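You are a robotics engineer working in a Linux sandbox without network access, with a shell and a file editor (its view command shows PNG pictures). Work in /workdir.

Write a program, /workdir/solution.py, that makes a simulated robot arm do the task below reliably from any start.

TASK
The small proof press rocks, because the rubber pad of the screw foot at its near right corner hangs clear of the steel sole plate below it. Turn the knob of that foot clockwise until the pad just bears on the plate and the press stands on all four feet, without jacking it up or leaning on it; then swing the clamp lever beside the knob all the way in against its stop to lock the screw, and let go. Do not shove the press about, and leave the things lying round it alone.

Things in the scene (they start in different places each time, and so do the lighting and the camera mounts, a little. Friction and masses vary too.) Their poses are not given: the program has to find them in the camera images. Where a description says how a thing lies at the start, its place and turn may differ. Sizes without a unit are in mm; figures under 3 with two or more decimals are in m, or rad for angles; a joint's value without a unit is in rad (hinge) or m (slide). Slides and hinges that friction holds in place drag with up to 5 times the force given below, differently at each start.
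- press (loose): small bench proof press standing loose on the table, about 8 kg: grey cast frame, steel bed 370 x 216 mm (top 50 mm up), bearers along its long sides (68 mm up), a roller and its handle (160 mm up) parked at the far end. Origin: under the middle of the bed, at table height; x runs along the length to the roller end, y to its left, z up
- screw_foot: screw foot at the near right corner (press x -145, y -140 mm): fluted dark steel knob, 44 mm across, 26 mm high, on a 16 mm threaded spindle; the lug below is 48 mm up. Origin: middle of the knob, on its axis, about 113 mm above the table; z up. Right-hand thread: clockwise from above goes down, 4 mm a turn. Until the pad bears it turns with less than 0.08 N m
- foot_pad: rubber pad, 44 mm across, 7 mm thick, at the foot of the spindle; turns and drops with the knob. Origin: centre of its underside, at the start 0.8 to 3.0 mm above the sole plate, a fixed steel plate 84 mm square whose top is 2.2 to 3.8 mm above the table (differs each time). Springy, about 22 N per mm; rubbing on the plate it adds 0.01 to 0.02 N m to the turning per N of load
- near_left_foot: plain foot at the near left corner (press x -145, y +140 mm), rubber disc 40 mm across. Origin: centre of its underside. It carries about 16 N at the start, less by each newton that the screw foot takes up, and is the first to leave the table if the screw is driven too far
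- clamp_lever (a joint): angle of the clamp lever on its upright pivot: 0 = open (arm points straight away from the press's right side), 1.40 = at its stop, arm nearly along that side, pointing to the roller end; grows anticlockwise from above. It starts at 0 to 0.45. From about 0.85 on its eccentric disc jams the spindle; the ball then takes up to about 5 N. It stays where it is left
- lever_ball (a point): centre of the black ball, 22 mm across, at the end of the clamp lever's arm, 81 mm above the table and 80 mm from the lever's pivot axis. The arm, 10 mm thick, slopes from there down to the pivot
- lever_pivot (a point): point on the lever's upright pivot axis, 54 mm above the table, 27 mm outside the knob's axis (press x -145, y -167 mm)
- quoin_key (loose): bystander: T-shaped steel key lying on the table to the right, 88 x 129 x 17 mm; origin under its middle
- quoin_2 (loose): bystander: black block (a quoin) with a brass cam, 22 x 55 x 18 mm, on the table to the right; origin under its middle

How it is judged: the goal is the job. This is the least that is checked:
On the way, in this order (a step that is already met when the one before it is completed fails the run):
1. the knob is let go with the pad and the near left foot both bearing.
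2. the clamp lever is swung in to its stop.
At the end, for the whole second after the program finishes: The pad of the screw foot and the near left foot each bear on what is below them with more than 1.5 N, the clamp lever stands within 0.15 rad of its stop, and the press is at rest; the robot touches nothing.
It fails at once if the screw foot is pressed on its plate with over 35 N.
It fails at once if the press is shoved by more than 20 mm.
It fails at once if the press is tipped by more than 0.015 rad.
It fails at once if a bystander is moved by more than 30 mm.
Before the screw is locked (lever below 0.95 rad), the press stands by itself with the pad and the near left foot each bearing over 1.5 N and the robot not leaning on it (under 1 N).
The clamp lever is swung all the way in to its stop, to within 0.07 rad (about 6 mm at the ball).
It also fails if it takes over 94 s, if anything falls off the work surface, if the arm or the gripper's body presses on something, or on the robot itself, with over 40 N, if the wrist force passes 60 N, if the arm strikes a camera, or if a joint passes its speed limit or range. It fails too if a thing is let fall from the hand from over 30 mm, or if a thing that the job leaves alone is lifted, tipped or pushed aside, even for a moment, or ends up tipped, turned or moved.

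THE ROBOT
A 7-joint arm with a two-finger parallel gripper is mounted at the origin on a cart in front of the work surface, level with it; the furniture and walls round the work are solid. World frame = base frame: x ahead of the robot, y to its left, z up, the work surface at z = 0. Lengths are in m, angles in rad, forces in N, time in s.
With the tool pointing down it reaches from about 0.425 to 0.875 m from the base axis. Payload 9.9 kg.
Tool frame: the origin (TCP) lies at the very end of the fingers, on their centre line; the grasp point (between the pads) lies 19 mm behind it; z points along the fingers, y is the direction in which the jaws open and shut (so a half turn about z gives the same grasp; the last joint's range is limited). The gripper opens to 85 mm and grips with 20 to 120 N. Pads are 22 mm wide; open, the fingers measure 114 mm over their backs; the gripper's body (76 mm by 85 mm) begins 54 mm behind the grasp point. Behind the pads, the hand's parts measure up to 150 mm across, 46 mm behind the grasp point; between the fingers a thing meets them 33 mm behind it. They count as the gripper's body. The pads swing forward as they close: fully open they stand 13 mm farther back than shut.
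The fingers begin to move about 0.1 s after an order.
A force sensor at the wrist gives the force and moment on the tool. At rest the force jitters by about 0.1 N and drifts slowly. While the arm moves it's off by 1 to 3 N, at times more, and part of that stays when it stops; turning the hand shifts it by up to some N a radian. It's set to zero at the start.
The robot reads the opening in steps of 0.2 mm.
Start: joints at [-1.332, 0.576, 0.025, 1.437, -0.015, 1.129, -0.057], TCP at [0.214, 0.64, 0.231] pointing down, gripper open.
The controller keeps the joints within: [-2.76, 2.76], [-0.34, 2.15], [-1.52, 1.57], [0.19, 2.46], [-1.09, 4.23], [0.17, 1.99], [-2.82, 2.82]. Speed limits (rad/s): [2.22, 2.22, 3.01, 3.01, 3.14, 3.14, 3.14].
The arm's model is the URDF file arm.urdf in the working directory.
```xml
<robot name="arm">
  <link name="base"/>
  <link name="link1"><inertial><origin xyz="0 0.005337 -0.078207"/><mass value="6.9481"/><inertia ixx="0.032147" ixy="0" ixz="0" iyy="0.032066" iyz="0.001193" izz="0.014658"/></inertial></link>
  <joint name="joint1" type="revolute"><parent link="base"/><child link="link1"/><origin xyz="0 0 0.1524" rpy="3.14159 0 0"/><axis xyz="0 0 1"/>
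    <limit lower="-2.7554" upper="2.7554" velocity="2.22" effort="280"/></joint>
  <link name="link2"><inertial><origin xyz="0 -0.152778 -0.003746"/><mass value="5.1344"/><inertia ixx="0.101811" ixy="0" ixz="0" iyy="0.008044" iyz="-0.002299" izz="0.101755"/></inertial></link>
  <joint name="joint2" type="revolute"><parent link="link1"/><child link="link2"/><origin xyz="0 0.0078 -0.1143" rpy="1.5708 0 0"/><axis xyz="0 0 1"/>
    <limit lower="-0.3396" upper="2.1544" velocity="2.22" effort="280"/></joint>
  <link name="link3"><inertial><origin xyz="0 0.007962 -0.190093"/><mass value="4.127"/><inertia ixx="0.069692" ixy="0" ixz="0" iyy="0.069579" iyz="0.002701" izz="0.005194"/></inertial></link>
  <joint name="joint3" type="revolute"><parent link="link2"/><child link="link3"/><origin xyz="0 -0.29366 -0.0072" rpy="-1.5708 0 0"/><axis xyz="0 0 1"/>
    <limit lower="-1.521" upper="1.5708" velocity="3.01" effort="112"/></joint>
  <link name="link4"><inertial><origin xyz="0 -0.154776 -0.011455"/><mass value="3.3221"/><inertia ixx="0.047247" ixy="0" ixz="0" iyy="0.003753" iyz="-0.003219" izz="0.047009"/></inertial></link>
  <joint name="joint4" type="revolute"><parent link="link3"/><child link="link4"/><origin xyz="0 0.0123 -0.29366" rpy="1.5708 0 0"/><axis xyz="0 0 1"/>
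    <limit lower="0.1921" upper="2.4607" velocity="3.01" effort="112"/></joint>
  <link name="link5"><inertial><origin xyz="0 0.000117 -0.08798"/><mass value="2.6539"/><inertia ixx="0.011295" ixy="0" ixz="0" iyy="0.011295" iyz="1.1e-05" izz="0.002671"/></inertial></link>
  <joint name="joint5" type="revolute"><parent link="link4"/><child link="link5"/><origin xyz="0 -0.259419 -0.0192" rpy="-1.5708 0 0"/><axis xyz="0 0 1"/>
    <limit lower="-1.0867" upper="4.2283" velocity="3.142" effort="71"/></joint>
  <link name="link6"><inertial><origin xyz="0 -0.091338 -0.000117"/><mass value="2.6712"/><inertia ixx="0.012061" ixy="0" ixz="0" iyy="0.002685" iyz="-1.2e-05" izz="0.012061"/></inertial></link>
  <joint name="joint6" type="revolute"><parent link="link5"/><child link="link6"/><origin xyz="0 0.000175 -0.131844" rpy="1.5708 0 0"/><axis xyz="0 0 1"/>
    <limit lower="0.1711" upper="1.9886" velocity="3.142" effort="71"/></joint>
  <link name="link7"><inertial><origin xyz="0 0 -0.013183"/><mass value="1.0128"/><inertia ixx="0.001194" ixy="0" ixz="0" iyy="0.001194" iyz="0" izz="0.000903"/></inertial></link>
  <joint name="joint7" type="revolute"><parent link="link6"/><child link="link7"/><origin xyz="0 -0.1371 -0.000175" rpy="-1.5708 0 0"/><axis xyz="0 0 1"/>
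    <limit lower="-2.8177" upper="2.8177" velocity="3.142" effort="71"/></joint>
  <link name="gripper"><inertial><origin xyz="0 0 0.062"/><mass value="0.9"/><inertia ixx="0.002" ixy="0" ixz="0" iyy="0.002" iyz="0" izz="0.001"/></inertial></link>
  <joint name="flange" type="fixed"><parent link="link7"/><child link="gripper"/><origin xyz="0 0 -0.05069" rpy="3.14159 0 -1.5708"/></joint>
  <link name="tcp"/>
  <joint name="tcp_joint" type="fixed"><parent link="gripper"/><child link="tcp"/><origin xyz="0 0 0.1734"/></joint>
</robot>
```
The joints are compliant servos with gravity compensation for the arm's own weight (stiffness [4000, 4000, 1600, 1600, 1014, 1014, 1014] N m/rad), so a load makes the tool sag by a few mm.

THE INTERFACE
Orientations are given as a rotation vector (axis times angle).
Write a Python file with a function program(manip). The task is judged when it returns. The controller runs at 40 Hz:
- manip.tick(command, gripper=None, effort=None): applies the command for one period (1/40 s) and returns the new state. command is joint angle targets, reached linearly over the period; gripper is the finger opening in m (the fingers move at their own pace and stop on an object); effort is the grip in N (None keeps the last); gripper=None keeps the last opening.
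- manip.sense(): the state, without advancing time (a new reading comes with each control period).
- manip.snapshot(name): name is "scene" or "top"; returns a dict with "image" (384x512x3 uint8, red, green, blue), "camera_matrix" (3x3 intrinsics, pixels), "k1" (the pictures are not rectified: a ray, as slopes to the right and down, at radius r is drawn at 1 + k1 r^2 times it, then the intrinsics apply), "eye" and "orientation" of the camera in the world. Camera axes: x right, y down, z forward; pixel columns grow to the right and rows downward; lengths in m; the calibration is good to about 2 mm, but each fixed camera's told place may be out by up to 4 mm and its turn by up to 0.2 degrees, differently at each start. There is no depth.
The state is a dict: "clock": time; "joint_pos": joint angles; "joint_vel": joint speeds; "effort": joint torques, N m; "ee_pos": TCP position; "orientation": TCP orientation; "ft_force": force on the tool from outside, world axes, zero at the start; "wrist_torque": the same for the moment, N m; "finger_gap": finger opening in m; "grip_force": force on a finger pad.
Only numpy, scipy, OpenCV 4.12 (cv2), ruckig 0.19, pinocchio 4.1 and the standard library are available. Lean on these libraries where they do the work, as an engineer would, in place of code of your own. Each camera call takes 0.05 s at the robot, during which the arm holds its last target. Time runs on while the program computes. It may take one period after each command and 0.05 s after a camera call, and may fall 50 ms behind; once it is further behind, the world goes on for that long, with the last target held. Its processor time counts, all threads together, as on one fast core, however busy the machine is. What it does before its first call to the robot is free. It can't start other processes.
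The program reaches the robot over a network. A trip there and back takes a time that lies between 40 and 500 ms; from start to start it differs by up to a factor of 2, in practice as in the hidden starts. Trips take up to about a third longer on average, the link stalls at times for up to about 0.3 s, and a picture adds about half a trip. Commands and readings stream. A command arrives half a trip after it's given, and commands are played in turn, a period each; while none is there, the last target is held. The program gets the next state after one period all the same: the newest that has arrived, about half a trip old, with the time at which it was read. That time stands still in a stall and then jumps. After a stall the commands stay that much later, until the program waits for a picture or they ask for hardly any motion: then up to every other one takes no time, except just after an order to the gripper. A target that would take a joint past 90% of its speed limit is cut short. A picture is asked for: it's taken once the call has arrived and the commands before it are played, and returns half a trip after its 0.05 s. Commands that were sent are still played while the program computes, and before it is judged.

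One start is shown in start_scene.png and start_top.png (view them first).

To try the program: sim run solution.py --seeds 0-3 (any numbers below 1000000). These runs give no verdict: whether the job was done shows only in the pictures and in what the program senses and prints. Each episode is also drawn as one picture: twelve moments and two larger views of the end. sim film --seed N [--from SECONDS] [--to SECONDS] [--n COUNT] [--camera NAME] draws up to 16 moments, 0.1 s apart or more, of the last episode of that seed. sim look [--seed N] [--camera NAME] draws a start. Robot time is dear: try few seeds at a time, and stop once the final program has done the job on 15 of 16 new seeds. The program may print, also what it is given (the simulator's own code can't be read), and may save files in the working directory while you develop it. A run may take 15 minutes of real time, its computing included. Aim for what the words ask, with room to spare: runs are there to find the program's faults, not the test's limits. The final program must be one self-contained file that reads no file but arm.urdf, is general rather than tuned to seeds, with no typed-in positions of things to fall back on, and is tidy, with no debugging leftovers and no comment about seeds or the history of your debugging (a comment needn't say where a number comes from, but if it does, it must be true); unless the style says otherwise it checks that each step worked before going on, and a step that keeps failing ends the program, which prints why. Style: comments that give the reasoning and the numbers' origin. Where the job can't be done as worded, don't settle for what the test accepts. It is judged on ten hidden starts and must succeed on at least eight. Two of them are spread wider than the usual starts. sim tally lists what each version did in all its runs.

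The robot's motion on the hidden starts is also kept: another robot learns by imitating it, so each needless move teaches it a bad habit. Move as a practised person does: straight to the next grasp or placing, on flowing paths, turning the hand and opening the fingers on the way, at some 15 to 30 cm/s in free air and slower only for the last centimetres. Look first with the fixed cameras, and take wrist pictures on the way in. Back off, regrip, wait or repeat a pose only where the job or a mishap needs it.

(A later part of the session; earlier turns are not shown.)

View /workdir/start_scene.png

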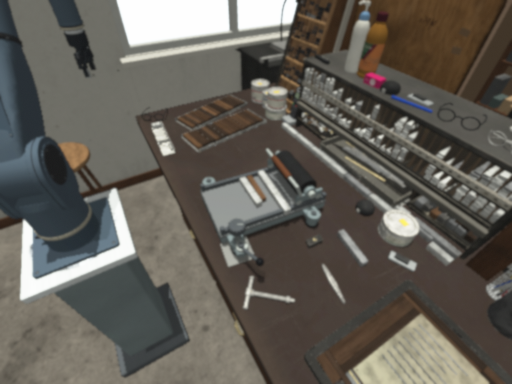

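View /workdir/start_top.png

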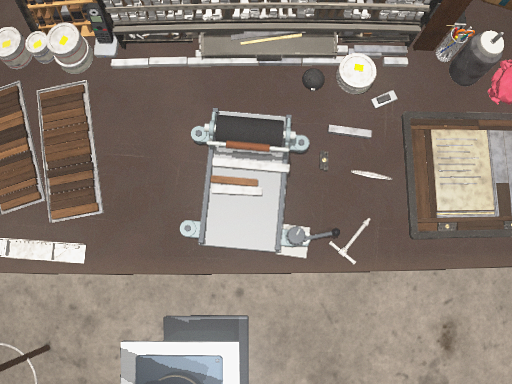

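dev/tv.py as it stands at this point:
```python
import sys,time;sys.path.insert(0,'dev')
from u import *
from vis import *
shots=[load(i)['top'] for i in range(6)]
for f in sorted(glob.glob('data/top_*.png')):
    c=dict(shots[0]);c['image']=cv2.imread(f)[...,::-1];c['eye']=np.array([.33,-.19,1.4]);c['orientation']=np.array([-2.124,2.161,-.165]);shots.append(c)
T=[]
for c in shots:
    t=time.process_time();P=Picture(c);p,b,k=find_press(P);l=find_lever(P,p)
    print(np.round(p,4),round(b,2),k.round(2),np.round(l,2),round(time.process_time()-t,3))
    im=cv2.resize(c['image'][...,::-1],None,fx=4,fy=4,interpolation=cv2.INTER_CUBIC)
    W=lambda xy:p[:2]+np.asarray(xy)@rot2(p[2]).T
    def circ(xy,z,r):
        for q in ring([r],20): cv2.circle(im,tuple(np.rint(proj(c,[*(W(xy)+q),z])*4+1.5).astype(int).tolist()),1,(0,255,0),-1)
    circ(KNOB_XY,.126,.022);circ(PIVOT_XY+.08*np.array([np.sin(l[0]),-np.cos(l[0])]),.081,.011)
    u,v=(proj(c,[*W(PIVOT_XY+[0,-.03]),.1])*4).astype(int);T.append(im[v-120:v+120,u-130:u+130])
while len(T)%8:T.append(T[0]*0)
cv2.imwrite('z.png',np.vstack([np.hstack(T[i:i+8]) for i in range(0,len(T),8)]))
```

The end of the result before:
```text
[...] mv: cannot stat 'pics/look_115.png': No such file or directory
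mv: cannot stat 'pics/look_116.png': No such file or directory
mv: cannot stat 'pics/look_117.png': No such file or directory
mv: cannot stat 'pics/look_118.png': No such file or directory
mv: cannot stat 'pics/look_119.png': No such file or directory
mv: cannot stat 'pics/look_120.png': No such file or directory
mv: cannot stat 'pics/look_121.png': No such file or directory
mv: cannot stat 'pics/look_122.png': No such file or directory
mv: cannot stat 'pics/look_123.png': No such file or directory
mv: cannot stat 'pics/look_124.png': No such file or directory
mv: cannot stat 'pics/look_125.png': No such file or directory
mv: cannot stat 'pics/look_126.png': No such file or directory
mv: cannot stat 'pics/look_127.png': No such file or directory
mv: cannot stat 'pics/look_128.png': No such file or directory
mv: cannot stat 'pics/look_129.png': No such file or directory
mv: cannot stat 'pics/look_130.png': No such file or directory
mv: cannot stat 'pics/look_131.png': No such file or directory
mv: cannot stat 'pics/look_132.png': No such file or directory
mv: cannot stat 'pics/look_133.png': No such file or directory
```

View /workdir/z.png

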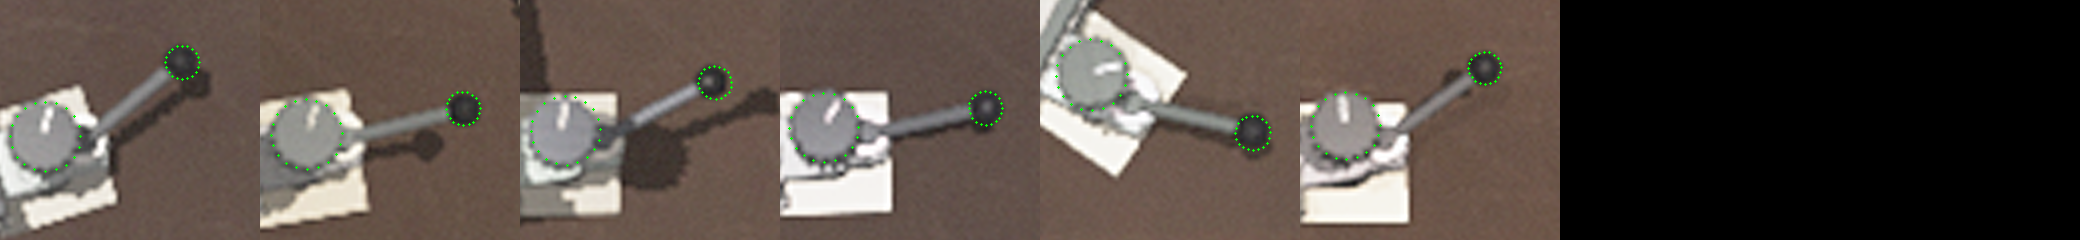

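```bash
cd /workdir; ls pics; sim look --seed 100 --camera top
```

```text
look_1.png
look_10.png
look_11.png
look_12.png
look_13.png
look_14.png
look_15.png
look_16.png
look_17.png
look_18.png
look_19.png
look_2.png
look_20.png
look_21.png
look_22.png
look_23.png
look_24.png
look_25.png
look_26.png
look_27.png
look_28.png
look_29.png
look_3.png
look_30.png
look_31.png
look_32.png
look_33.png
look_34.png
look_35.png
look_36.png
look_4.png
look_5.png
look_6.png
look_7.png
look_8.png
look_9.png
picture: /workdir/pics/look_37.png
```

```bash
cd /workdir; for i in $(seq 3 36); do cp pics/look_$i.png data/top_$((97+i)).png; done; python3 dev/tv.py
```

View /workdir/z.png

```text
[0.6436 0.0059 0.2454] 0.63 [0.45 0.46 0.36] [0.43 0.23 0.5  0.37] 0.149
[ 0.6298 -0.1058  0.1762] 0.64 [0.33 0.26 0.36] [0.03 0.29 0.5  0.05] 0.12
[ 0.6219 -0.0609  0.126 ] 0.61 [0.43 0.41 0.58] [0.28 0.25 0.5  0.25] 0.121
[ 0.6457 -0.0182  0.1126] 0.66 [0.43 0.47 0.47] [0.07 0.11 0.5  0.14] 0.155
[ 0.6649 -0.0961 -0.5314] 0.66 [0.49 0.49 0.48] [0.25 0.2  0.5  0.12] 0.148
[ 0.7026 -0.0353  0.1197] 0.64 [0.47 0.45 0.48] [0.46 0.26 0.5  0.09] 0.16
[ 0.6291 -0.1252 -0.0435] 0.68 [0.4  0.49 0.42] [0.17 0.1  0.45 0.27] 0.128
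[ 0.6584 -0.1689 -0.142 ] 0.64 [0.34 0.44 0.36] [0.19 0.2  0.49 0.06] 0.129
[ 0.5531 -0.1016 -0.1093] 0.66 [0.48 0.48 0.39] [0.13 0.14 0.48 0.21] 0.106
[ 0.5502 -0.1736 -0.2881] 0.64 [0.4  0.44 0.36] [0.24 0.32 0.5  0.13] 0.142
[ 0.6188 -0.0733 -0.4033] 0.63 [0.33 0.34 0.32] [0.37 0.22 0.5  0.17] 0.122
[ 0.6279 -0.0982 -0.3036] 0.66 [0.4  0.42 0.37] [0.16 0.2  0.5  0.25] 0.11
[ 0.6047 -0.0847  0.084 ] 0.58 [0.56 0.56 0.53] [0.07 0.21 0.5  0.29] 0.118
[ 0.5622 -0.0339 -0.0929] 0.62 [0.45 0.42 0.41] [0.45 0.18 0.5  0.39] 0.113
[ 0.5808 -0.1175 -0.132 ] 0.63 [0.38 0.39 0.25] [0.3  0.25 0.5  0.11] 0.107
[ 0.6271 -0.0835  0.0263] 0.64 [0.46 0.51 0.44] [0.43 0.11 0.49 0.11] 0.108
[ 0.6094 -0.0448  0.2701] 0.62 [0.49 0.5  0.54] [0.24 0.21 0.5  0.06] 0.101
[ 0.5776 -0.0313 -0.1198] 0.58 [0.46 0.27 0.36] [0.05 0.18 0.46 0.08] 0.103
[ 0.6756 -0.0667  0.0713] 0.64 [0.42 0.43 0.56] [0.39 0.21 0.5  0.13] 0.12
[ 0.6595 -0.1645  0.0771] 0.66 [0.26 0.37 0.31] [0.19 0.18 0.5  0.17] 0.127
[ 0.6669 -0.1459 -0.2806] 0.63 [0.35 0.43 0.31] [0.41 0.22 0.5  0.28] 0.125
[ 0.5997 -0.0883 -0.0073] 0.64 [0.4  0.43 0.43] [0.22 0.29 0.5  0.24] 0.127
[ 0.6629 -0.0033 -0.0141] 0.64 [0.36 0.31 0.39] [0.22 0.13 0.5  0.08] 0.135
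[ 0.6818 -0.1687  0.0852] 0.59 [0.39 0.55 0.41] [0.05 0.22 0.5  0.23] 0.124
[ 0.5492 -0.0551 -0.1972] 0.64 [0.33 0.4  0.28] [0.46 0.26 0.5  0.1 ] 0.109
[ 0.6911  0.0074 -0.2594] 0.63 [0.32 0.37 0.33] [0.51 0.16 0.44 0.33] 0.103
[ 0.6322 -0.1698 -0.3206] 0.66 [0.41 0.44 0.42] [0.3  0.22 0.5  0.11] 0.106
[0.6453 0.0087 0.12  ] 0.65 [0.18 0.32 0.17] [0.11 0.15 0.49 0.07] 0.104
[ 0.653  -0.14   -0.3701] 0.64 [0.41 0.42 0.33] [0.45 0.13 0.5  0.15] 0.112
[ 0.628  -0.1088 -0.5383] 0.6 [0.54 0.57 0.4 ] [0.4  0.23 0.5  0.07] 0.106
[ 0.6225 -0.0745  0.4205] 0.7 [0.34 0.4  0.39] [0.23 0.23 0.5  0.16] 0.101
[ 0.6748 -0.1289 -0.5856] 0.69 [0.42 0.43 0.39] [0.03 0.15 0.48 0.03] 0.101
[ 0.6431 -0.0407  0.2324] 0.64 [0.4  0.4  0.38] [0.06 0.15 0.5  0.13] 0.102
[ 0.596  -0.0779  0.0238] 0.62 [0.34 0.36 0.35] [0.01 0.19 0.5  0.03] 0.101
[ 0.5912  0.0469 -0.0305] 0.61 [0.42 0.4  0.39] [0.03 0.24 0.5  0.47] 0.101
[ 0.5539 -0.1279 -0.2196] 0.64 [0.45 0.45 0.47] [0.15 0.25 0.48 0.17] 0.116
[ 0.6744 -0.0956 -0.3462] 0.6 [0.38 0.55 0.35] [0.02 0.22 0.5  0.07] 0.107
[ 0.6119 -0.0129  0.1082] 0.64 [0.35 0.44 0.36] [0.49 0.21 0.46 0.11] 0.112
[ 0.6107 -0.0274  0.1539] 0.58 [0.41 0.44 0.41] [0.12 0.19 0.5  0.33] 0.107
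[ 0.6144  0.0031 -0.0466] 0.58 [0.37 0.39 0.36] [0.33 0.2  0.45 0.04] 0.102
```

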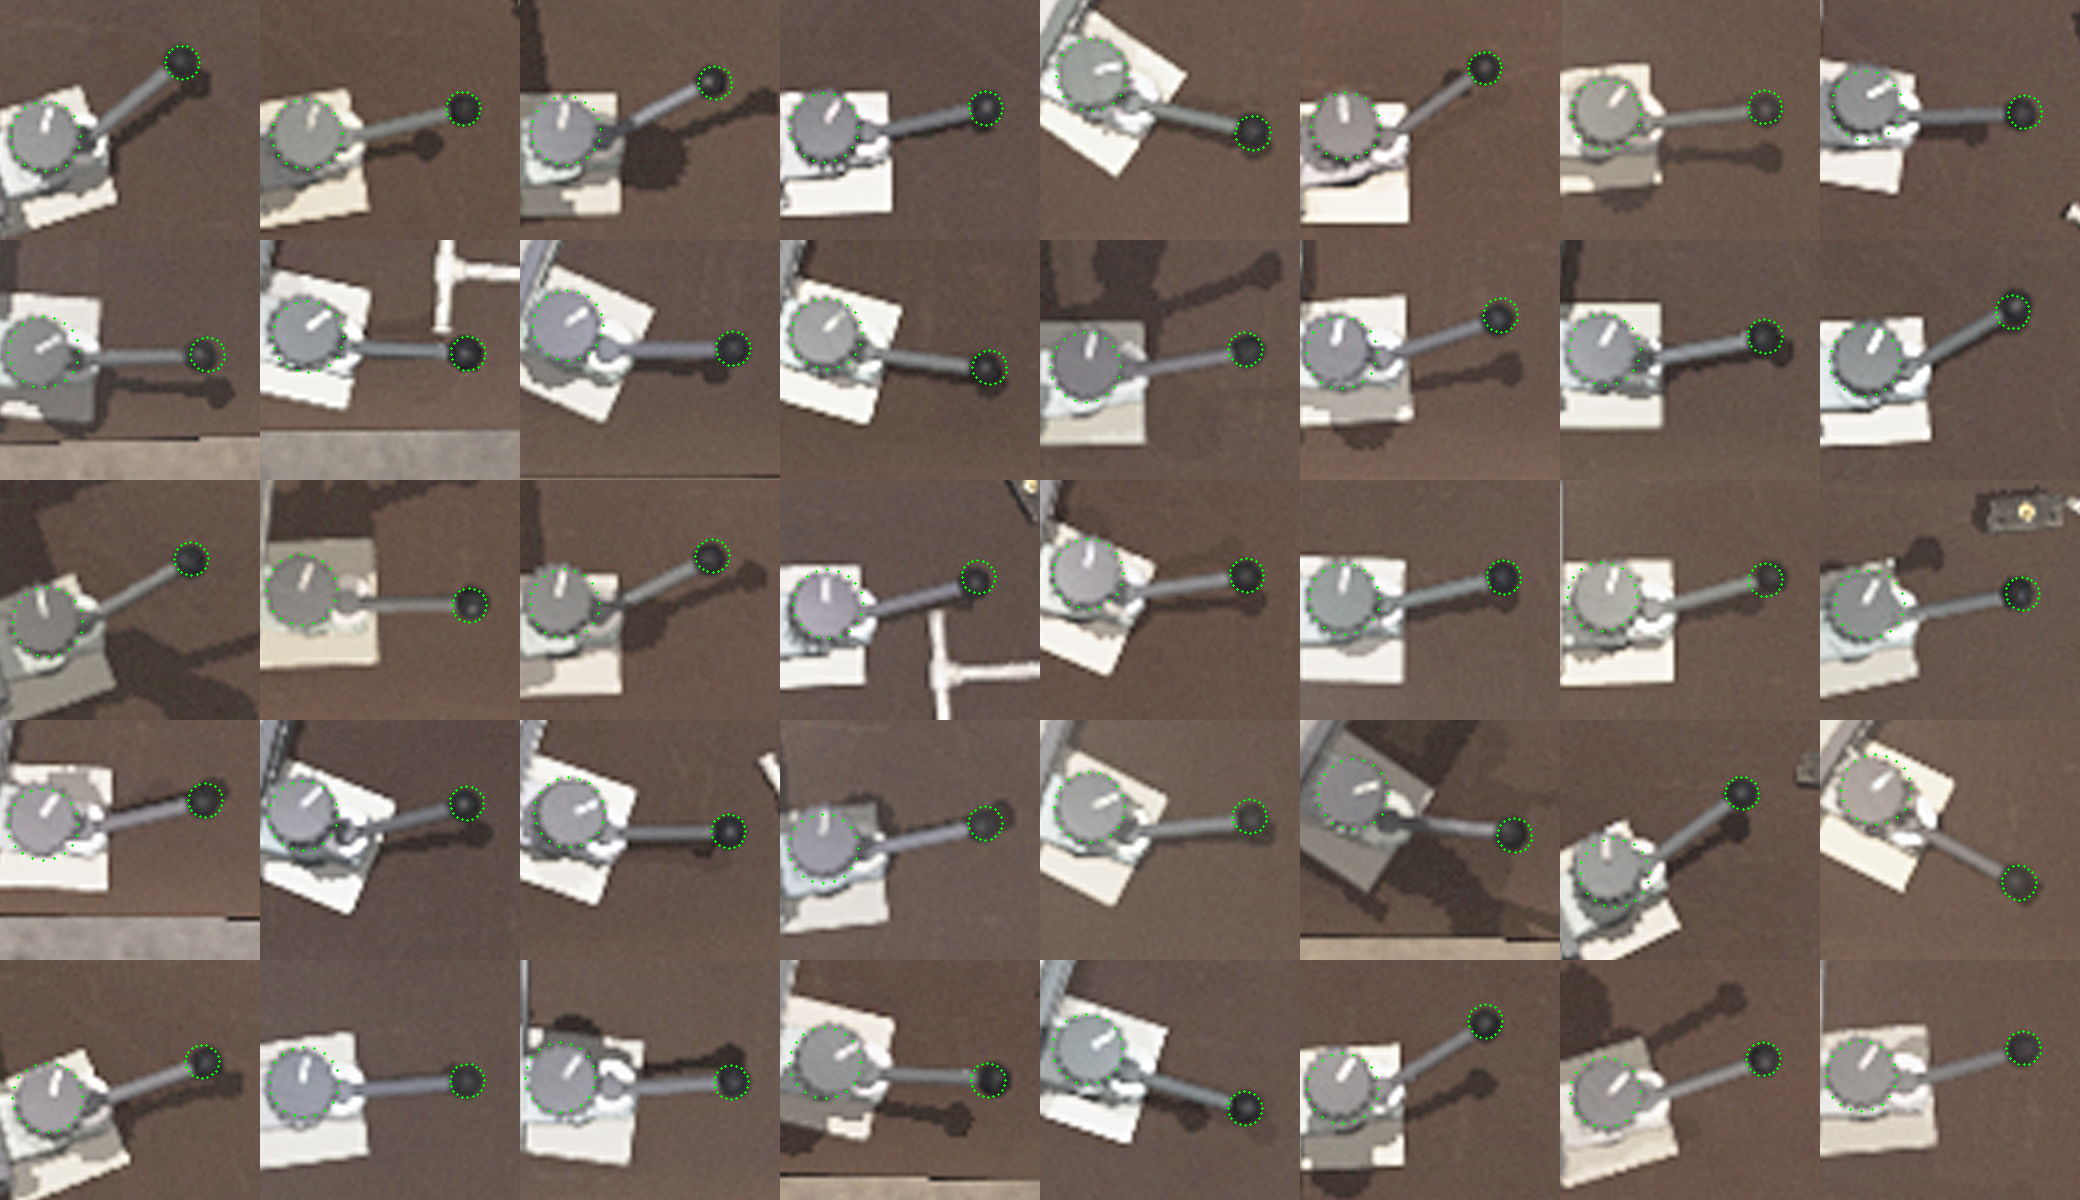

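```bash
cd /workdir; cat > dev/kin.py <<'E'
import numpy as np, pinocchio as pin
np.set_printoptions(precision=3,suppress=True,linewidth=160)
m=pin.buildModelFromUrdf('arm.urdf');d=m.createData();f=m.getFrameId('tcp')
def ik(p,yaw,q):
    R=pin.rpy.rpyToMatrix(np.pi,0,yaw)
    for _ in range(100):
        J=pin.computeFrameJacobian(m,d,q,f,pin.LOCAL_WORLD_ALIGNED);T=pin.updateFramePlacement(m,d,f)
        e=np.r_[p-T.translation,pin.log3(R@T.rotation.T)]
        k=[0,1,3,4,5,6];q=q.copy();q[k]+=.5*np.linalg.solve(J[:,k],e);q[2]=0
    return q,J
q0=np.array([-1.332,.576,.025,1.437,-.015,1.129,-.057])
pin.framesForwardKinematics(m,d,q0);print(d.oMf[f],pin.rpy.matrixToRpy(d.oMf[f].rotation))
K=np.array([4000,4000,1600,1600,1014,1014,1014.])
for z in (.07,.1,.15,.23):
  for r in (.36,.38,.4,.425,.5,.6):
    q,J=ik(np.array([r,0,z]),1.57,np.array([0,.6,0,2,0,1,0.]));print(z,r,q)
    if z==.1 and r>.41: print((J@np.diag(1/K)@J.T)[:3,:3]*1000, J[5])
E
python3 dev/kin.py
```

```text
  R =
   -0.948229     0.317588 -8.77127e-06
    0.317588     0.948229 -0.000226362
-6.35727e-05 -0.000217429           -1
  p = 0.214054  0.64021 0.231124
 [-3.141  0.     2.818]
0.07 0.36 [-0.131  0.416  0.     2.415  0.     0.31  -0.131]
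0.07 0.38 [-0.124  0.433  0.     2.368  0.     0.341 -0.124]
0.07 0.4 [-0.117  0.449  0.     2.32   0.     0.372 -0.118]
0.07 0.425 [-0.11   0.471  0.     2.261  0.     0.41  -0.111]
0.07 0.5 [-0.094  0.541  0.     2.078  0.     0.523 -0.095]
0.07 0.6 [-0.078  0.645  0.     1.82   0.     0.677 -0.079]
0.1 0.36 [-0.131  0.346  0.     2.381  0.     0.415 -0.131]
0.1 0.38 [-0.124  0.366  0.     2.335  0.     0.441 -0.124]
0.1 0.4 [-0.117  0.386  0.     2.289  0.     0.466 -0.118]
0.1 0.425 [-0.11   0.412  0.     2.231  0.     0.499 -0.111]
[[0.441 0.04  0.1  ]
 [0.04  0.209 0.007]
 [0.1   0.007 0.067]] [-1.     0.    -0.916  0.     0.878 -0.     1.   ]
0.1 0.5 [-0.094  0.492  0.     2.051  0.     0.599 -0.095]
[[0.425 0.029 0.115]
 [0.029 0.274 0.006]
 [0.115 0.006 0.092]] [-1.     0.    -0.881  0.     0.826 -0.     1.   ]
0.1 0.6 [-0.078  0.605  0.     1.795  0.     0.741 -0.079]
[[0.398 0.019 0.132]
 [0.019 0.366 0.004]
 [0.132 0.004 0.133]] [-1.     0.    -0.823  0.     0.738 -0.     1.   ]
0.15 0.36 [-0.131  0.241  0.     2.314  0.     0.587 -0.131]
0.15 0.38 [-0.124  0.267  0.     2.271  0.     0.604 -0.124]
0.15 0.4 [-0.117  0.292  0.     2.227  0.     0.622 -0.118]
0.15 0.425 [-0.11   0.324  0.     2.172  0.     0.646 -0.111]
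0.15 0.5 [-0.094  0.417  0.     1.998  0.     0.726 -0.095]
0.15 0.6 [-0.078  0.544  0.     1.747  0.     0.851 -0.079]
0.23 0.36 [-0.131  0.109  0.     2.186  0.     0.846 -0.131]
0.23 0.38 [-0.124  0.14   0.     2.147  0.     0.854 -0.124]
0.23 0.4 [-0.117  0.171  0.     2.107  0.     0.863 -0.118]
0.23 0.425 [-0.11   0.208  0.     2.056  0.     0.877 -0.111]
0.23 0.5 [-0.094  0.318  0.     1.892  0.     0.932 -0.095]
0.23 0.6 [-0.078  0.463  0.     1.647  0.     1.031 -0.079]
```

```bash
cd /workdir; cat > dev/arm.py <<'E'
import pinocchio as pin
from ruckig import InputParameter, Ruckig, Trajectory
from scipy.interpolate import BSpline
DT=1/40
class Arm:
    def __init__(self, manip):
        self.manip=manip
        self.model=pin.buildModelFromUrdf("arm.urdf"); self.data=self.model.createData(); self.frame=self.model.getFrameId("tcp")
        self.state=manip.sense(); self.q=np.array(self.state["joint_pos"])
        self.pos=np.array(self.state["ee_pos"]); self.yaw=self.yaw_of(self.state)
        self.log=[];self.tag=0
    @staticmethod
    def yaw_of(s):
        R=Rotation.from_rotvec(s["orientation"]).as_matrix(); return np.arctan2(R[1,0],R[0,0])
    def solve(self,pos,yaw,q,steps=3):
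        R=pin.rpy.rpyToMatrix(np.pi,0,yaw);q=q.copy();k=[0,1,3,4,5,6]
        for _ in range(steps):
            J=pin.computeFrameJacobian(self.model,self.data,q,self.frame,pin.LOCAL_WORLD_ALIGNED);T=pin.updateFramePlacement(self.model,self.data,self.frame)
            e=np.r_[pos-T.translation,pin.log3(R@T.rotation.T)]
            dq=np.linalg.solve(J[:,k],e); q[k]+=dq/max(1,abs(dq).max()/.3)
        return q
    def step(self,pos,yaw,gap=None,grip=None):
        self.pos,self.yaw=np.array(pos),yaw
        self.q=self.solve(self.pos,yaw,self.q)
        self.state=self.manip.tick(self.q,gap,grip)
        self.log.append(dict(self.state,cmd=self.pos,yaw=yaw,q=self.q,gap=np.nan if gap is None else gap,tag=self.tag))
        return self.state
    def glide(self,pts,yaw,gap=None,v=.3):
        pts=np.vstack([self.pos,pts]);n=len(pts);k=min(3,n-1)
        P=BSpline(np.r_[np.zeros(k),np.linspace(0,1,n-k+1),np.ones(k)],pts,k)(np.linspace(0,1,400))
        S=np.r_[0,np.cumsum(np.linalg.norm(np.diff(P,axis=0),axis=1))]
        i=InputParameter(1);i.current_position=[0];i.target_position=[S[-1]];i.max_velocity=[v];i.max_acceleration=[.6];i.min_acceleration=[-.25];i.max_jerk=[3]
        tr=Trajectory(1);Ruckig(1).calculate(i,tr);y0=self.yaw
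        for t in np.arange(DT,tr.duration+DT,DT):
            s=tr.at_time(min(t,tr.duration))[0][0];u=min(1,t/tr.duration/.85);u=u*u*(3-2*u)
            self.step([np.interp(s,S,P[:,j]) for j in range(3)],y0+(yaw-y0)*u,gap)
E
cat > dev/e1_body.py <<'E'
import pickle
def program(manip):
    arm=Arm(manip)
    try: run(manip,arm)
    finally: pickle.dump(arm.log,open("data/log.pkl","wb"))
def run(manip,arm):
    P=Picture(manip.snapshot("top"));pose=find_press(P)[0];lev=find_lever(P,pose)[0]
    knob=pose[:2]+rot2(pose[2])@KNOB_XY;print(pose,lev,knob)
    az0,az1=np.arctan2(arm.pos[1],arm.pos[0]),np.arctan2(knob[1],knob[0])
    g=np.r_[knob,.100]
    y=arm.yaw+az1-az0;q=arm.solve(g,y,arm.q,30);y+=2.72-q[6]
    am=(az0+az1)/2;r=(np.hypot(*arm.pos[:2])+np.hypot(*knob))/2
    arm.glide([[r*np.cos(am),r*np.sin(am),.24],[*knob,.24],[*knob,.17],g],y,.066)
    print(arm.q)
    arm.tag=1
    F=[arm.step(arm.pos,arm.yaw)["ft_force"] for _ in range(20)];F0=np.mean(F[-8:],0)
    arm.tag=2;gap=.066;p=arm.pos.copy();ay=np.array([np.sin(y),-np.cos(y),0])
    for i in range(110):
        gap=max(gap-.015*DT,.035);f=(arm.state["ft_force"]-F0)
        p+=ay*(f@ay)*.0012*DT;p[2]+=f[2]*.00015*DT
        arm.step(p,y,gap,30)
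    arm.tag=3;e=np.zeros(2);c=p.copy();th=0;w=0;T=[];stop=5.4;hit=False
    def go(w):
        nonlocal th,e
        th+=w*DT;f=arm.state["ft_force"]-F0;R=rot2(y-th)
        c[:2]+=f[:2]*.0005*DT;e+=R.T@f[:2]*.0005*DT
        return arm.step([*(c[:2]+R@e),c[2]-th*.004/2/np.pi],y-th)
    while th<stop:
        w=min(w+DT*2,.6);s=go(w);T.append((th,s["wrist_torque"][2]));A=np.array(T)
        if np.linalg.norm(s["ft_force"]-F0)>25: print("force");stop=0
        if th>1.2 and not hit and abs(A[-6:,1].mean()-np.median(A[A[:,0]>.4,1]))>.07: hit=True;stop=min(stop,th+1.1);print("hit",th)
    arm.tag=4
    for i in range(20): go(0)
    arm.tag=5
    while th>stop-.9: go(-.6)
    for i in range(10): go(0)
    arm.tag=6
    for i in range(25): arm.step(arm.pos,arm.yaw,.066)
    print("centre",c,e,c[:2]-knob)
    # free-air repeat of the turn, to see the sensor's own shift
    arm.tag=7;p=arm.pos.copy();y1=arm.yaw
    for u in np.arange(0,1,.6*DT): arm.step(p,y1+u)
    for u in np.arange(1,0,-.6*DT): arm.step(p,y1+u)
    arm.tag=8
    piv=c[:2]+rot2(pose[2])@(PIVOT_XY-KNOB_XY)
    def at(a,back):
        R=rot2(pose[2]-np.pi/2+a);return np.r_[piv+R@[.08,back],.069]
    a=lev-.09;yl=pose[2]-np.pi/2+a
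    q7=arm.q[6]+(yl-arm.yaw);n=min([n for n in range(-4,5) if -2.5<q7+n*np.pi<1.0],key=lambda n:abs(yl+n*np.pi-arm.yaw));yl+=n*np.pi
    b=at(a,.011)
    arm.glide([[*p[:2],.145],[*p[:2],.15],[*b[:2],.15],[*b[:2],.11],b],yl,.044,.15)
    arm.tag=9
    F=[arm.step(arm.pos,arm.yaw)["ft_force"] for _ in range(12)];F0=np.mean(F[-5:],0);a0=a
    while a<1.5:
        a+=DT*(.5 if a<1.25 else .12);s=arm.step(at(a,.011),yl+a-a0);arm.log[-1]['a']=a
        t=rot2(pose[2]+a)@[1,0];R=rot2(pose[2]-np.pi/2+a);d=rot2(-pose[2]+np.pi/2)@(s['ee_pos'][:2]-piv)
        arm.log[-1]['am']=np.arctan2(d[1],d[0])-np.arctan2(.011,.08);arm.log[-1]['ft']=-(s['ft_force']-F0)[:2]@t
        if np.linalg.norm(s["ft_force"]-F0)>15: break
    arm.tag=10;b=at(a-.1,.011)
    arm.glide([b,[*b[:2],.1],[*b[:2],.16]],arm.yaw,None,.15)
E
cat dev/vis.py dev/arm.py dev/e1_body.py > dev/e1.py; sim run dev/e1.py --seeds 0; cp data/log.pkl data/log_e1.pkl
cat > dev/plot.py <<'E'
import cv2,numpy as np
COL=[(0,0,220),(0,150,0),(220,0,0),(0,0,0),(200,0,200),(0,160,220),(160,160,0),(120,120,120)]
def panel(title,series,W=950,H=260,ylim=None):
    im=np.full((H,W,3),255,'u1')
    xs=np.concatenate([s[0] for s in series]);ys=np.concatenate([s[1] for s in series])
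    x0,x1=np.nanmin(xs),np.nanmax(xs);y0,y1=ylim or (np.nanmin(ys),np.nanmax(ys));y1+=1e-9
    X=lambda x:55+(x-x0)/(x1-x0)*(W-65);Y=lambda y:H-20-(y-y0)/(y1-y0)*(H-35)
    def ticks(a,b,n):
        s=10**np.floor(np.log10((b-a)/n));s*=min(k for k in(1,2,5,10) if (b-a)/s/k<=n);return np.arange(np.ceil(a/s)*s,b,s)
    for v in ticks(x0,x1,18):cv2.line(im,(int(X(v)),0),(int(X(v)),H-18),(225,)*3);cv2.putText(im,"%g"%round(v,5),(int(X(v))-8,H-5),0,.38,0)
    for v in ticks(y0,y1,8):cv2.line(im,(50,int(Y(v))),(W,int(Y(v))),(225,)*3);cv2.putText(im,"%g"%round(v,5),(2,int(Y(v))+4),0,.38,0)
    for i,(x,y) in enumerate(series):
        k=np.isfinite(y);cv2.polylines(im,[np.c_[X(x[k]),Y(y[k])].astype('i4')],False,COL[i%8],1,cv2.LINE_AA)
    cv2.putText(im,title,(60,13),0,.5,0);return im
def save(ps,n=2,f='z.png'):
    while len(ps)%n:ps.append(ps[0]*0+255)
    cv2.imwrite(f,np.vstack([np.hstack(ps[i:i+n]) for i in range(0,len(ps),n)]))
E
cat > dev/p1.py <<'E'
import sys,pickle;sys.path.insert(0,'dev')
from plot import *
import pinocchio as pin
L=pickle.load(open(sys.argv[1],'rb'));g=lambda k:np.array([l.get(k,np.nan) for l in L])
t=g('clock');S=lambda A:[(t,a) for a in np.atleast_2d(A.T)]
m=pin.buildModelFromUrdf('arm.urdf');d=m.createData();f=m.getFrameId('tcp')
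Fj=[];tau=[]
for l in L:
    q=l['joint_pos'];r=pin.computeGeneralizedGravity(m,d,q)-l['effort'];J=pin.computeFrameJacobian(m,d,q,f,pin.LOCAL_WORLD_ALIGNED);Fj.append(np.linalg.lstsq(J.T,r,rcond=None)[0]);tau.append(r)
Fj=np.array(Fj);k=g('tag')==3;k9=g('tag')==9;kk=(g('tag')>=1)&(g('tag')<=7)
save([panel('F',S(g('ft_force'))),panel('F from joints',S(Fj[:,:3]),ylim=(-15,15)),panel('Tz',S(g('wrist_torque')[:,2])),panel('T7',S(Fj[:,5])),panel('Txy',S(g('wrist_torque')[:,:2])),
panel('gap,cmd,grip,tag',S(np.c_[g('finger_gap')*1e3,g('gap')*1e3,g('grip_force'),g('tag')*5])),panel('pos,cmd',[(t[kk],1e3*(g(n)[kk,j]-g('cmd')[kk][0,j])) for n in('ee_pos','cmd') for j in range(3)]),
panel('Tz vs q7',[(g('joint_pos')[kk,6],g('wrist_torque')[kk,2])]),panel('lever',[(g('am')[k9],g('ft')[k9])]),panel('lag',S(np.arange(len(t))/40-t))])
E
python3 dev/p1.py data/log.pkl
```

View /workdir/z.png

```text
seed 0: ran (30.98 s)
  peaks (forces smoothed over 0.04 s; joint_speed as a share of its limit): {'wrist_N': 17.58, 'joint_speed': 0.33}
  printed:
    [0.6436279  0.00588429 0.24539921] 0.43000000000000055 [ 0.53698414 -0.16514819]
    [ 0.19842507  0.56112275  0.02486193  1.89646326 -0.02092046  0.68425125
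      2.71999803]
    hit 3.682500000000008
    centre [ 0.53576669 -0.16345045  0.10029953] [ 0.00029648 -0.00040053] [-0.00121745  0.00169774]
seed 0 drawn, picture: /workdir/pics/film_7_0.png
1 run
```

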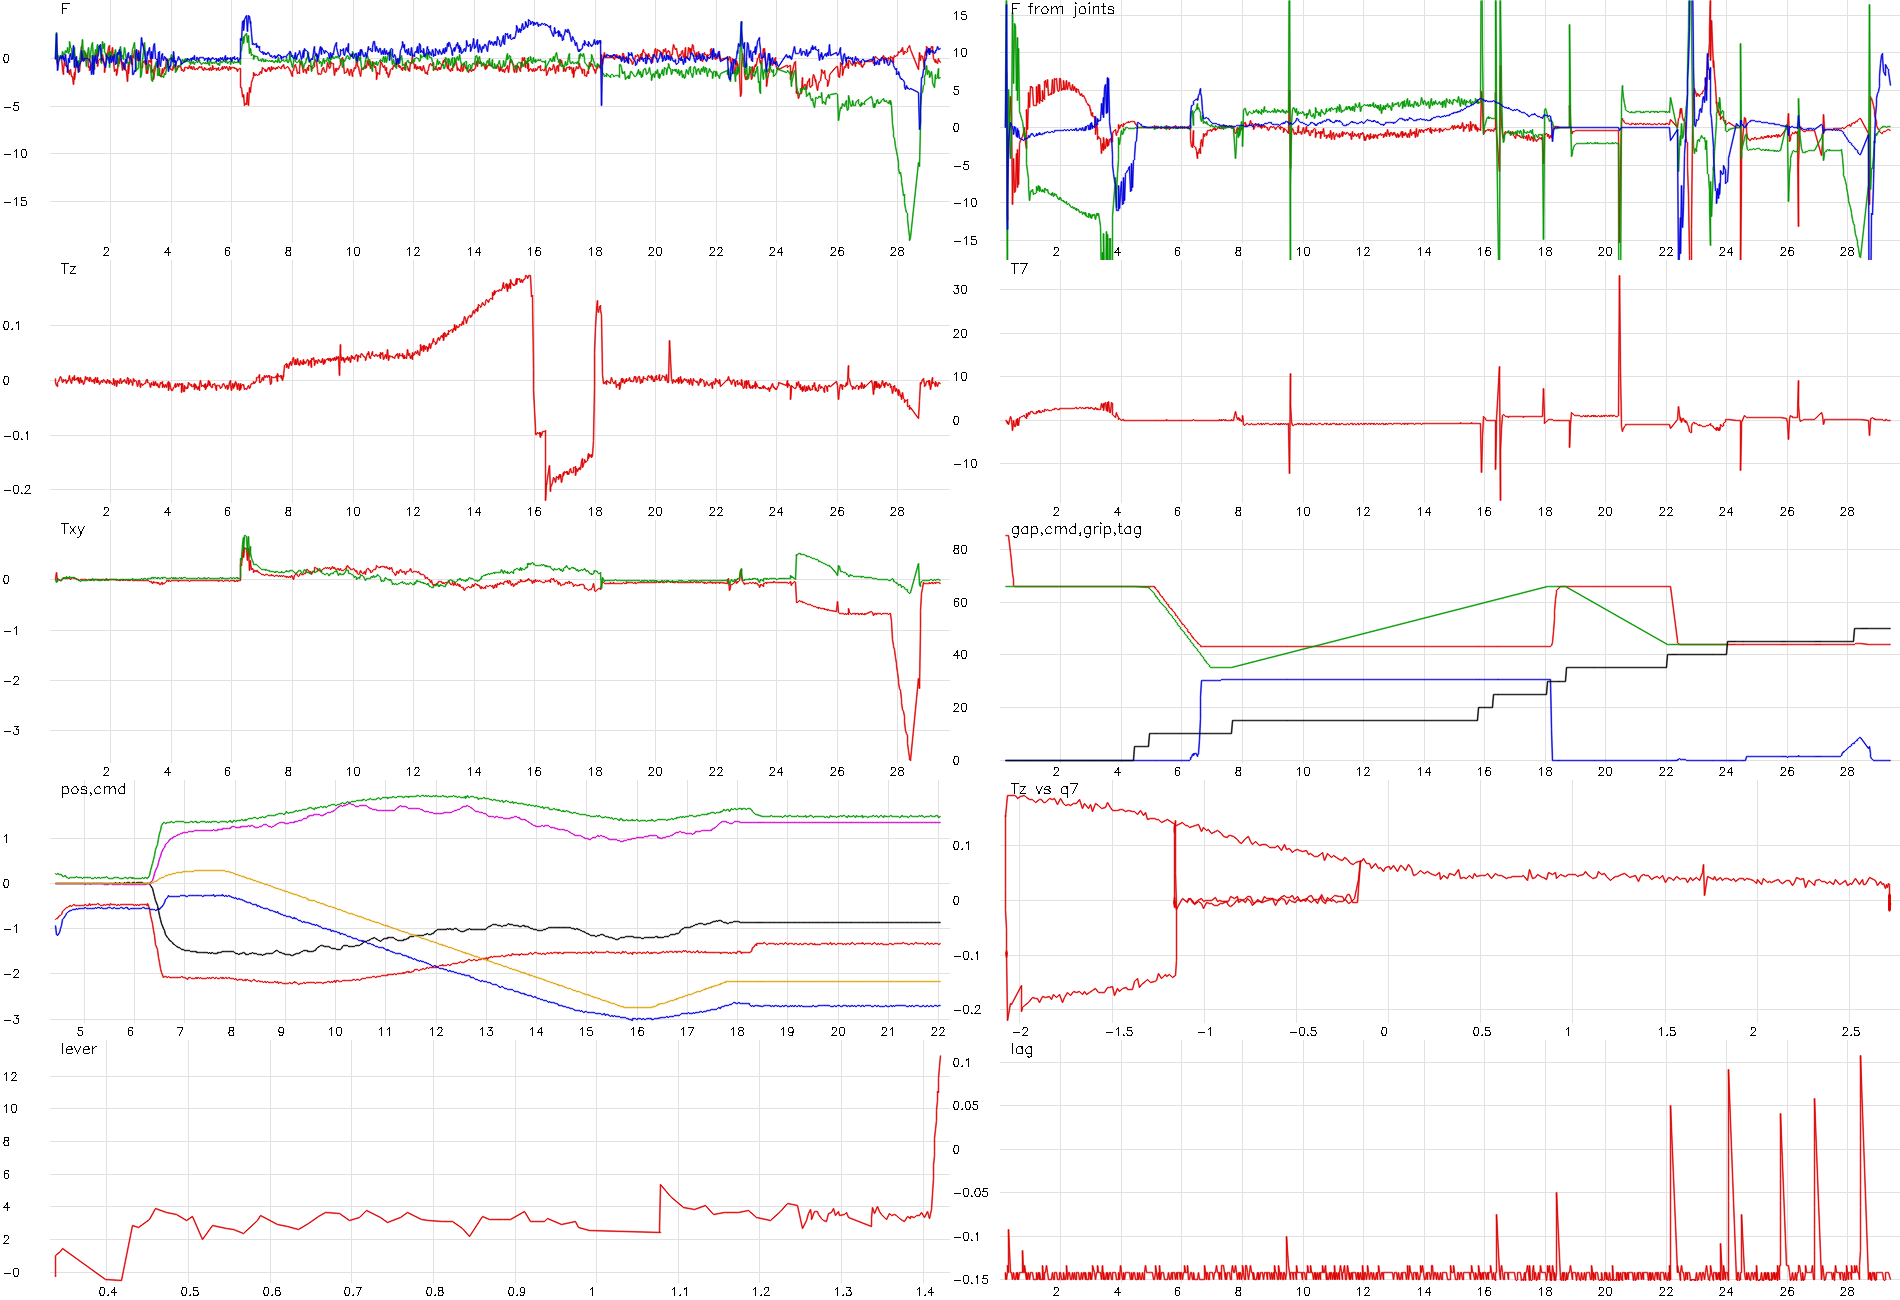

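```bash
cd /workdir; cat > dev/p2.py <<'E'
import sys,pickle;sys.path.insert(0,'dev')
from plot import *
import pinocchio as pin
L=pickle.load(open(sys.argv[1],'rb'));g=lambda k:np.array([l.get(k,np.nan) for l in L])
t=g('clock')
m=pin.buildModelFromUrdf('arm.urdf');d=m.createData();f=m.getFrameId('tcp')
Fj=[];Fk=[]
for l in L:
    q=l['joint_pos'];r=pin.computeGeneralizedGravity(m,d,q)-l['effort'];J=pin.computeFrameJacobian(m,d,q,f,pin.LOCAL_WORLD_ALIGNED);Fj.append(np.linalg.lstsq(J[:5,:6].T,r[:6],rcond=None)[0])
Fj=np.array(Fj);k=g('tag')==3;th=2.72-g('joint_pos')[:,6];k2=(g('tag')>=1)&(g('tag')<=2);k9=g('tag')==9
S=lambda A:[(th[k],a[k]) for a in np.atleast_2d(A.T)]
T=lambda A,k:[(t[k],a[k]) for a in np.atleast_2d(A.T)]
save([panel('Tz',S(g('wrist_torque')[:,2]),H=400),panel('Fj',S(Fj[:,:3]),H=400),panel('z+pitch',S(g('ee_pos')[:,2]*1e3+th*4/2/np.pi),H=400),panel('F',S(g('ft_force')),H=400),
panel('close Fj',T(Fj[:,:3],k2)),panel('close F',T(g('ft_force'),k2)),panel('lever Fj',T(Fj[:,:3],k9),ylim=(-15,8)),panel('gap',T(np.c_[g('finger_gap')*1e3,g('gap')*1e3,g('grip_force')],k2))])
print(g('finger_gap')[k][[0,-1]])
E
python3 dev/p2.py data/log_e1.pkl
```

View /workdir/z.png

View /workdir/pics/film_7_0.png

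```text
[0.043077 0.043077]
```

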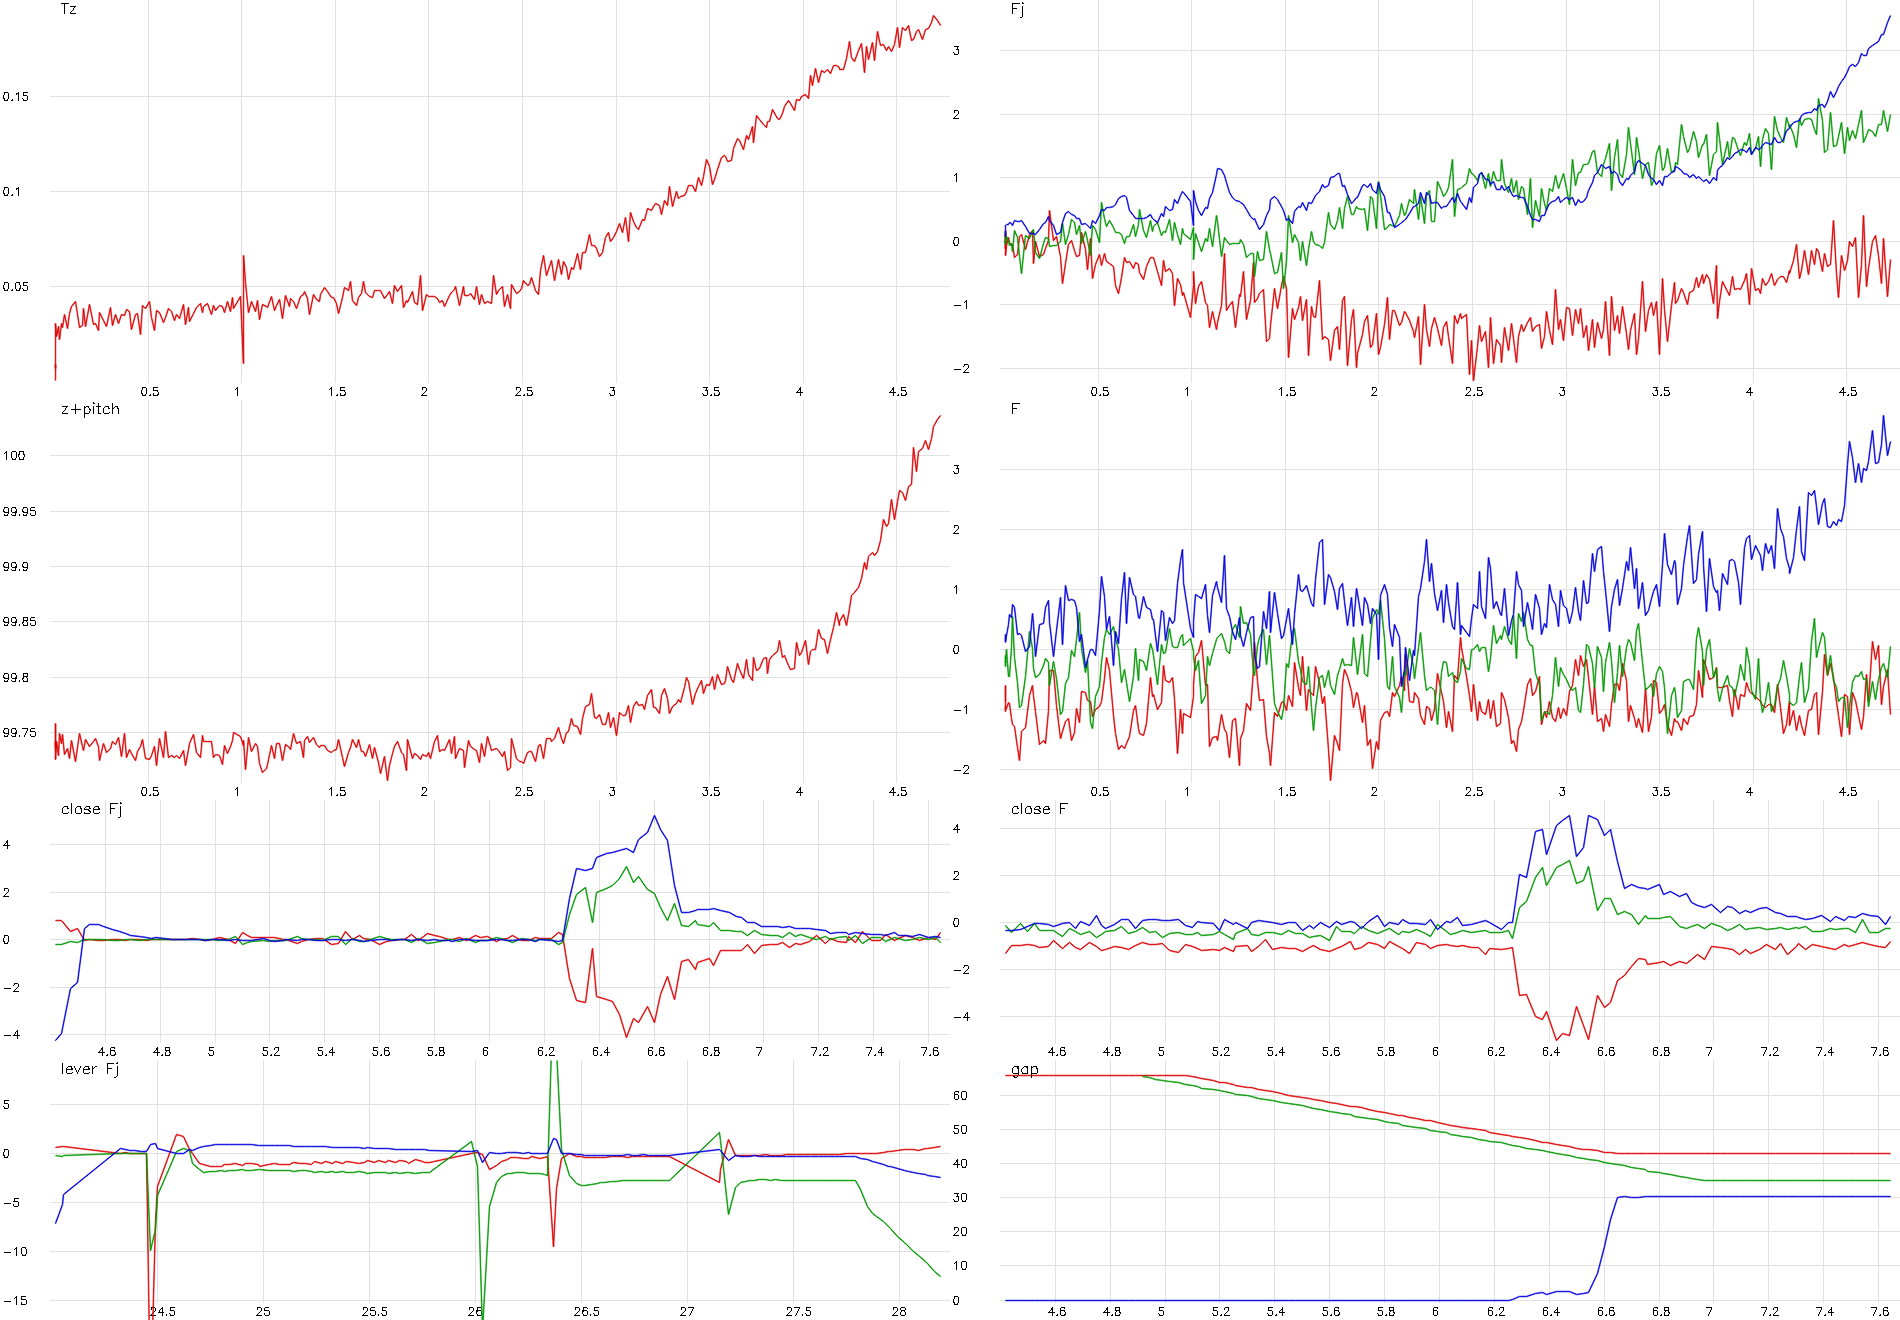

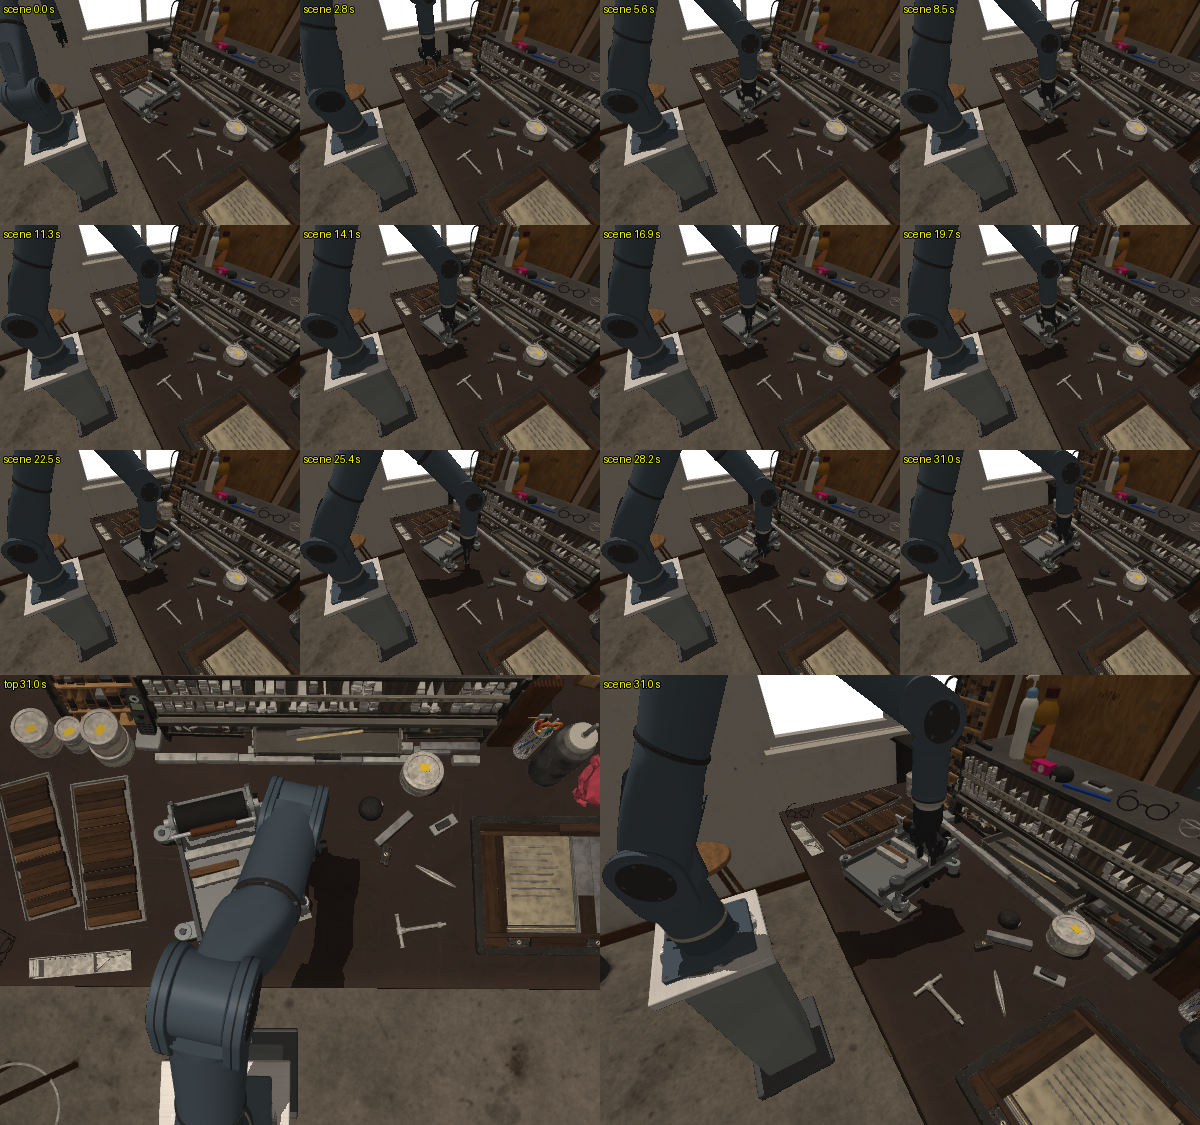

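```bash
cd /workdir; python3 - <<'E'
import pickle,numpy as np,pinocchio as pin
np.set_printoptions(precision=6,suppress=True,linewidth=160)
L=pickle.load(open('data/log_e1.pkl','rb'))
m=pin.buildModelFromUrdf('arm.urdf');d=m.createData();f=m.getFrameId('tcp')
K=np.array([4000,4000,1600,1600,1014,1014,1014.])
for lo,hi in((5,6.2),(18.5,18.75)):
    S=[l for l in L if lo<l['clock']<hi]
    dq=np.mean([l['joint_pos']-l['q'] for l in S],0);q=S[0]['q']
    J=pin.computeFrameJacobian(m,d,q,f,pin.LOCAL_WORLD_ALIGNED)
    print(dq*K,J[2],dq*K/J[2],np.mean([l['ee_pos']-l['cmd'] for l in S],0),J@dq, np.std([l['ee_pos'] for l in S],0))
print(np.array([l['joint_vel'][6] for l in L if 9.3<l['clock']<9.9]),np.array([l['wrist_torque'][2] for l in L if 9.3<l['clock']<9.9]))
E
```

```text
[-0.010491  2.873423 -0.097315  0.911616  0.00191  -0.004348 -0.001079] [ 0.000001 -0.559016  0.021848 -0.247263  0.000222 -0.       -0.      ] [-7.362396e+03 -5.140148e+00 -4.454152e+00 -3.686834e+00  8.616720e+00  9.563083e+03  2.359473e+19] [-0.000477  0.000135 -0.000545] [-0.000477  0.000138 -0.000544  0.000295  0.00125   0.000047] [0.000011 0.000009 0.000009]
[-0.001747  2.814678 -0.09928   0.912006 -0.006508 -0.011817 -1.693711] [ 0.000001 -0.557783  0.021896 -0.245215  0.000219  0.        0.      ] [-1.227668e+03 -5.046184e+00 -4.534114e+00 -3.719215e+00 -2.965792e+01 -5.928730e+04 -1.029777e+22] [-0.000476  0.000135 -0.000535] [-0.000474  0.000138 -0.000534  0.000294  0.001228 -0.00163 ] [0.000011 0.000006 0.000006]
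[-0.594937 -0.596483 -0.596152 -0.596163 -0.596655 -0.59593  -0.595625 -0.595625 -0.596435 -0.110879 -0.381431 -0.561404 -0.635392 -0.635697 -0.618458
 -0.610579 -0.603401 -0.599236 -0.596825 -0.596503 -0.595798 -0.596308 -0.596454 -0.596454] [0.040068 0.039635 0.036216 0.042346 0.037077 0.044297 0.038298 0.038298 0.044912 0.009393 0.066549 0.051973 0.036292 0.042319 0.036649 0.042871 0.032559
 0.040712 0.039466 0.039113 0.044673 0.037268 0.039986 0.043044]
```

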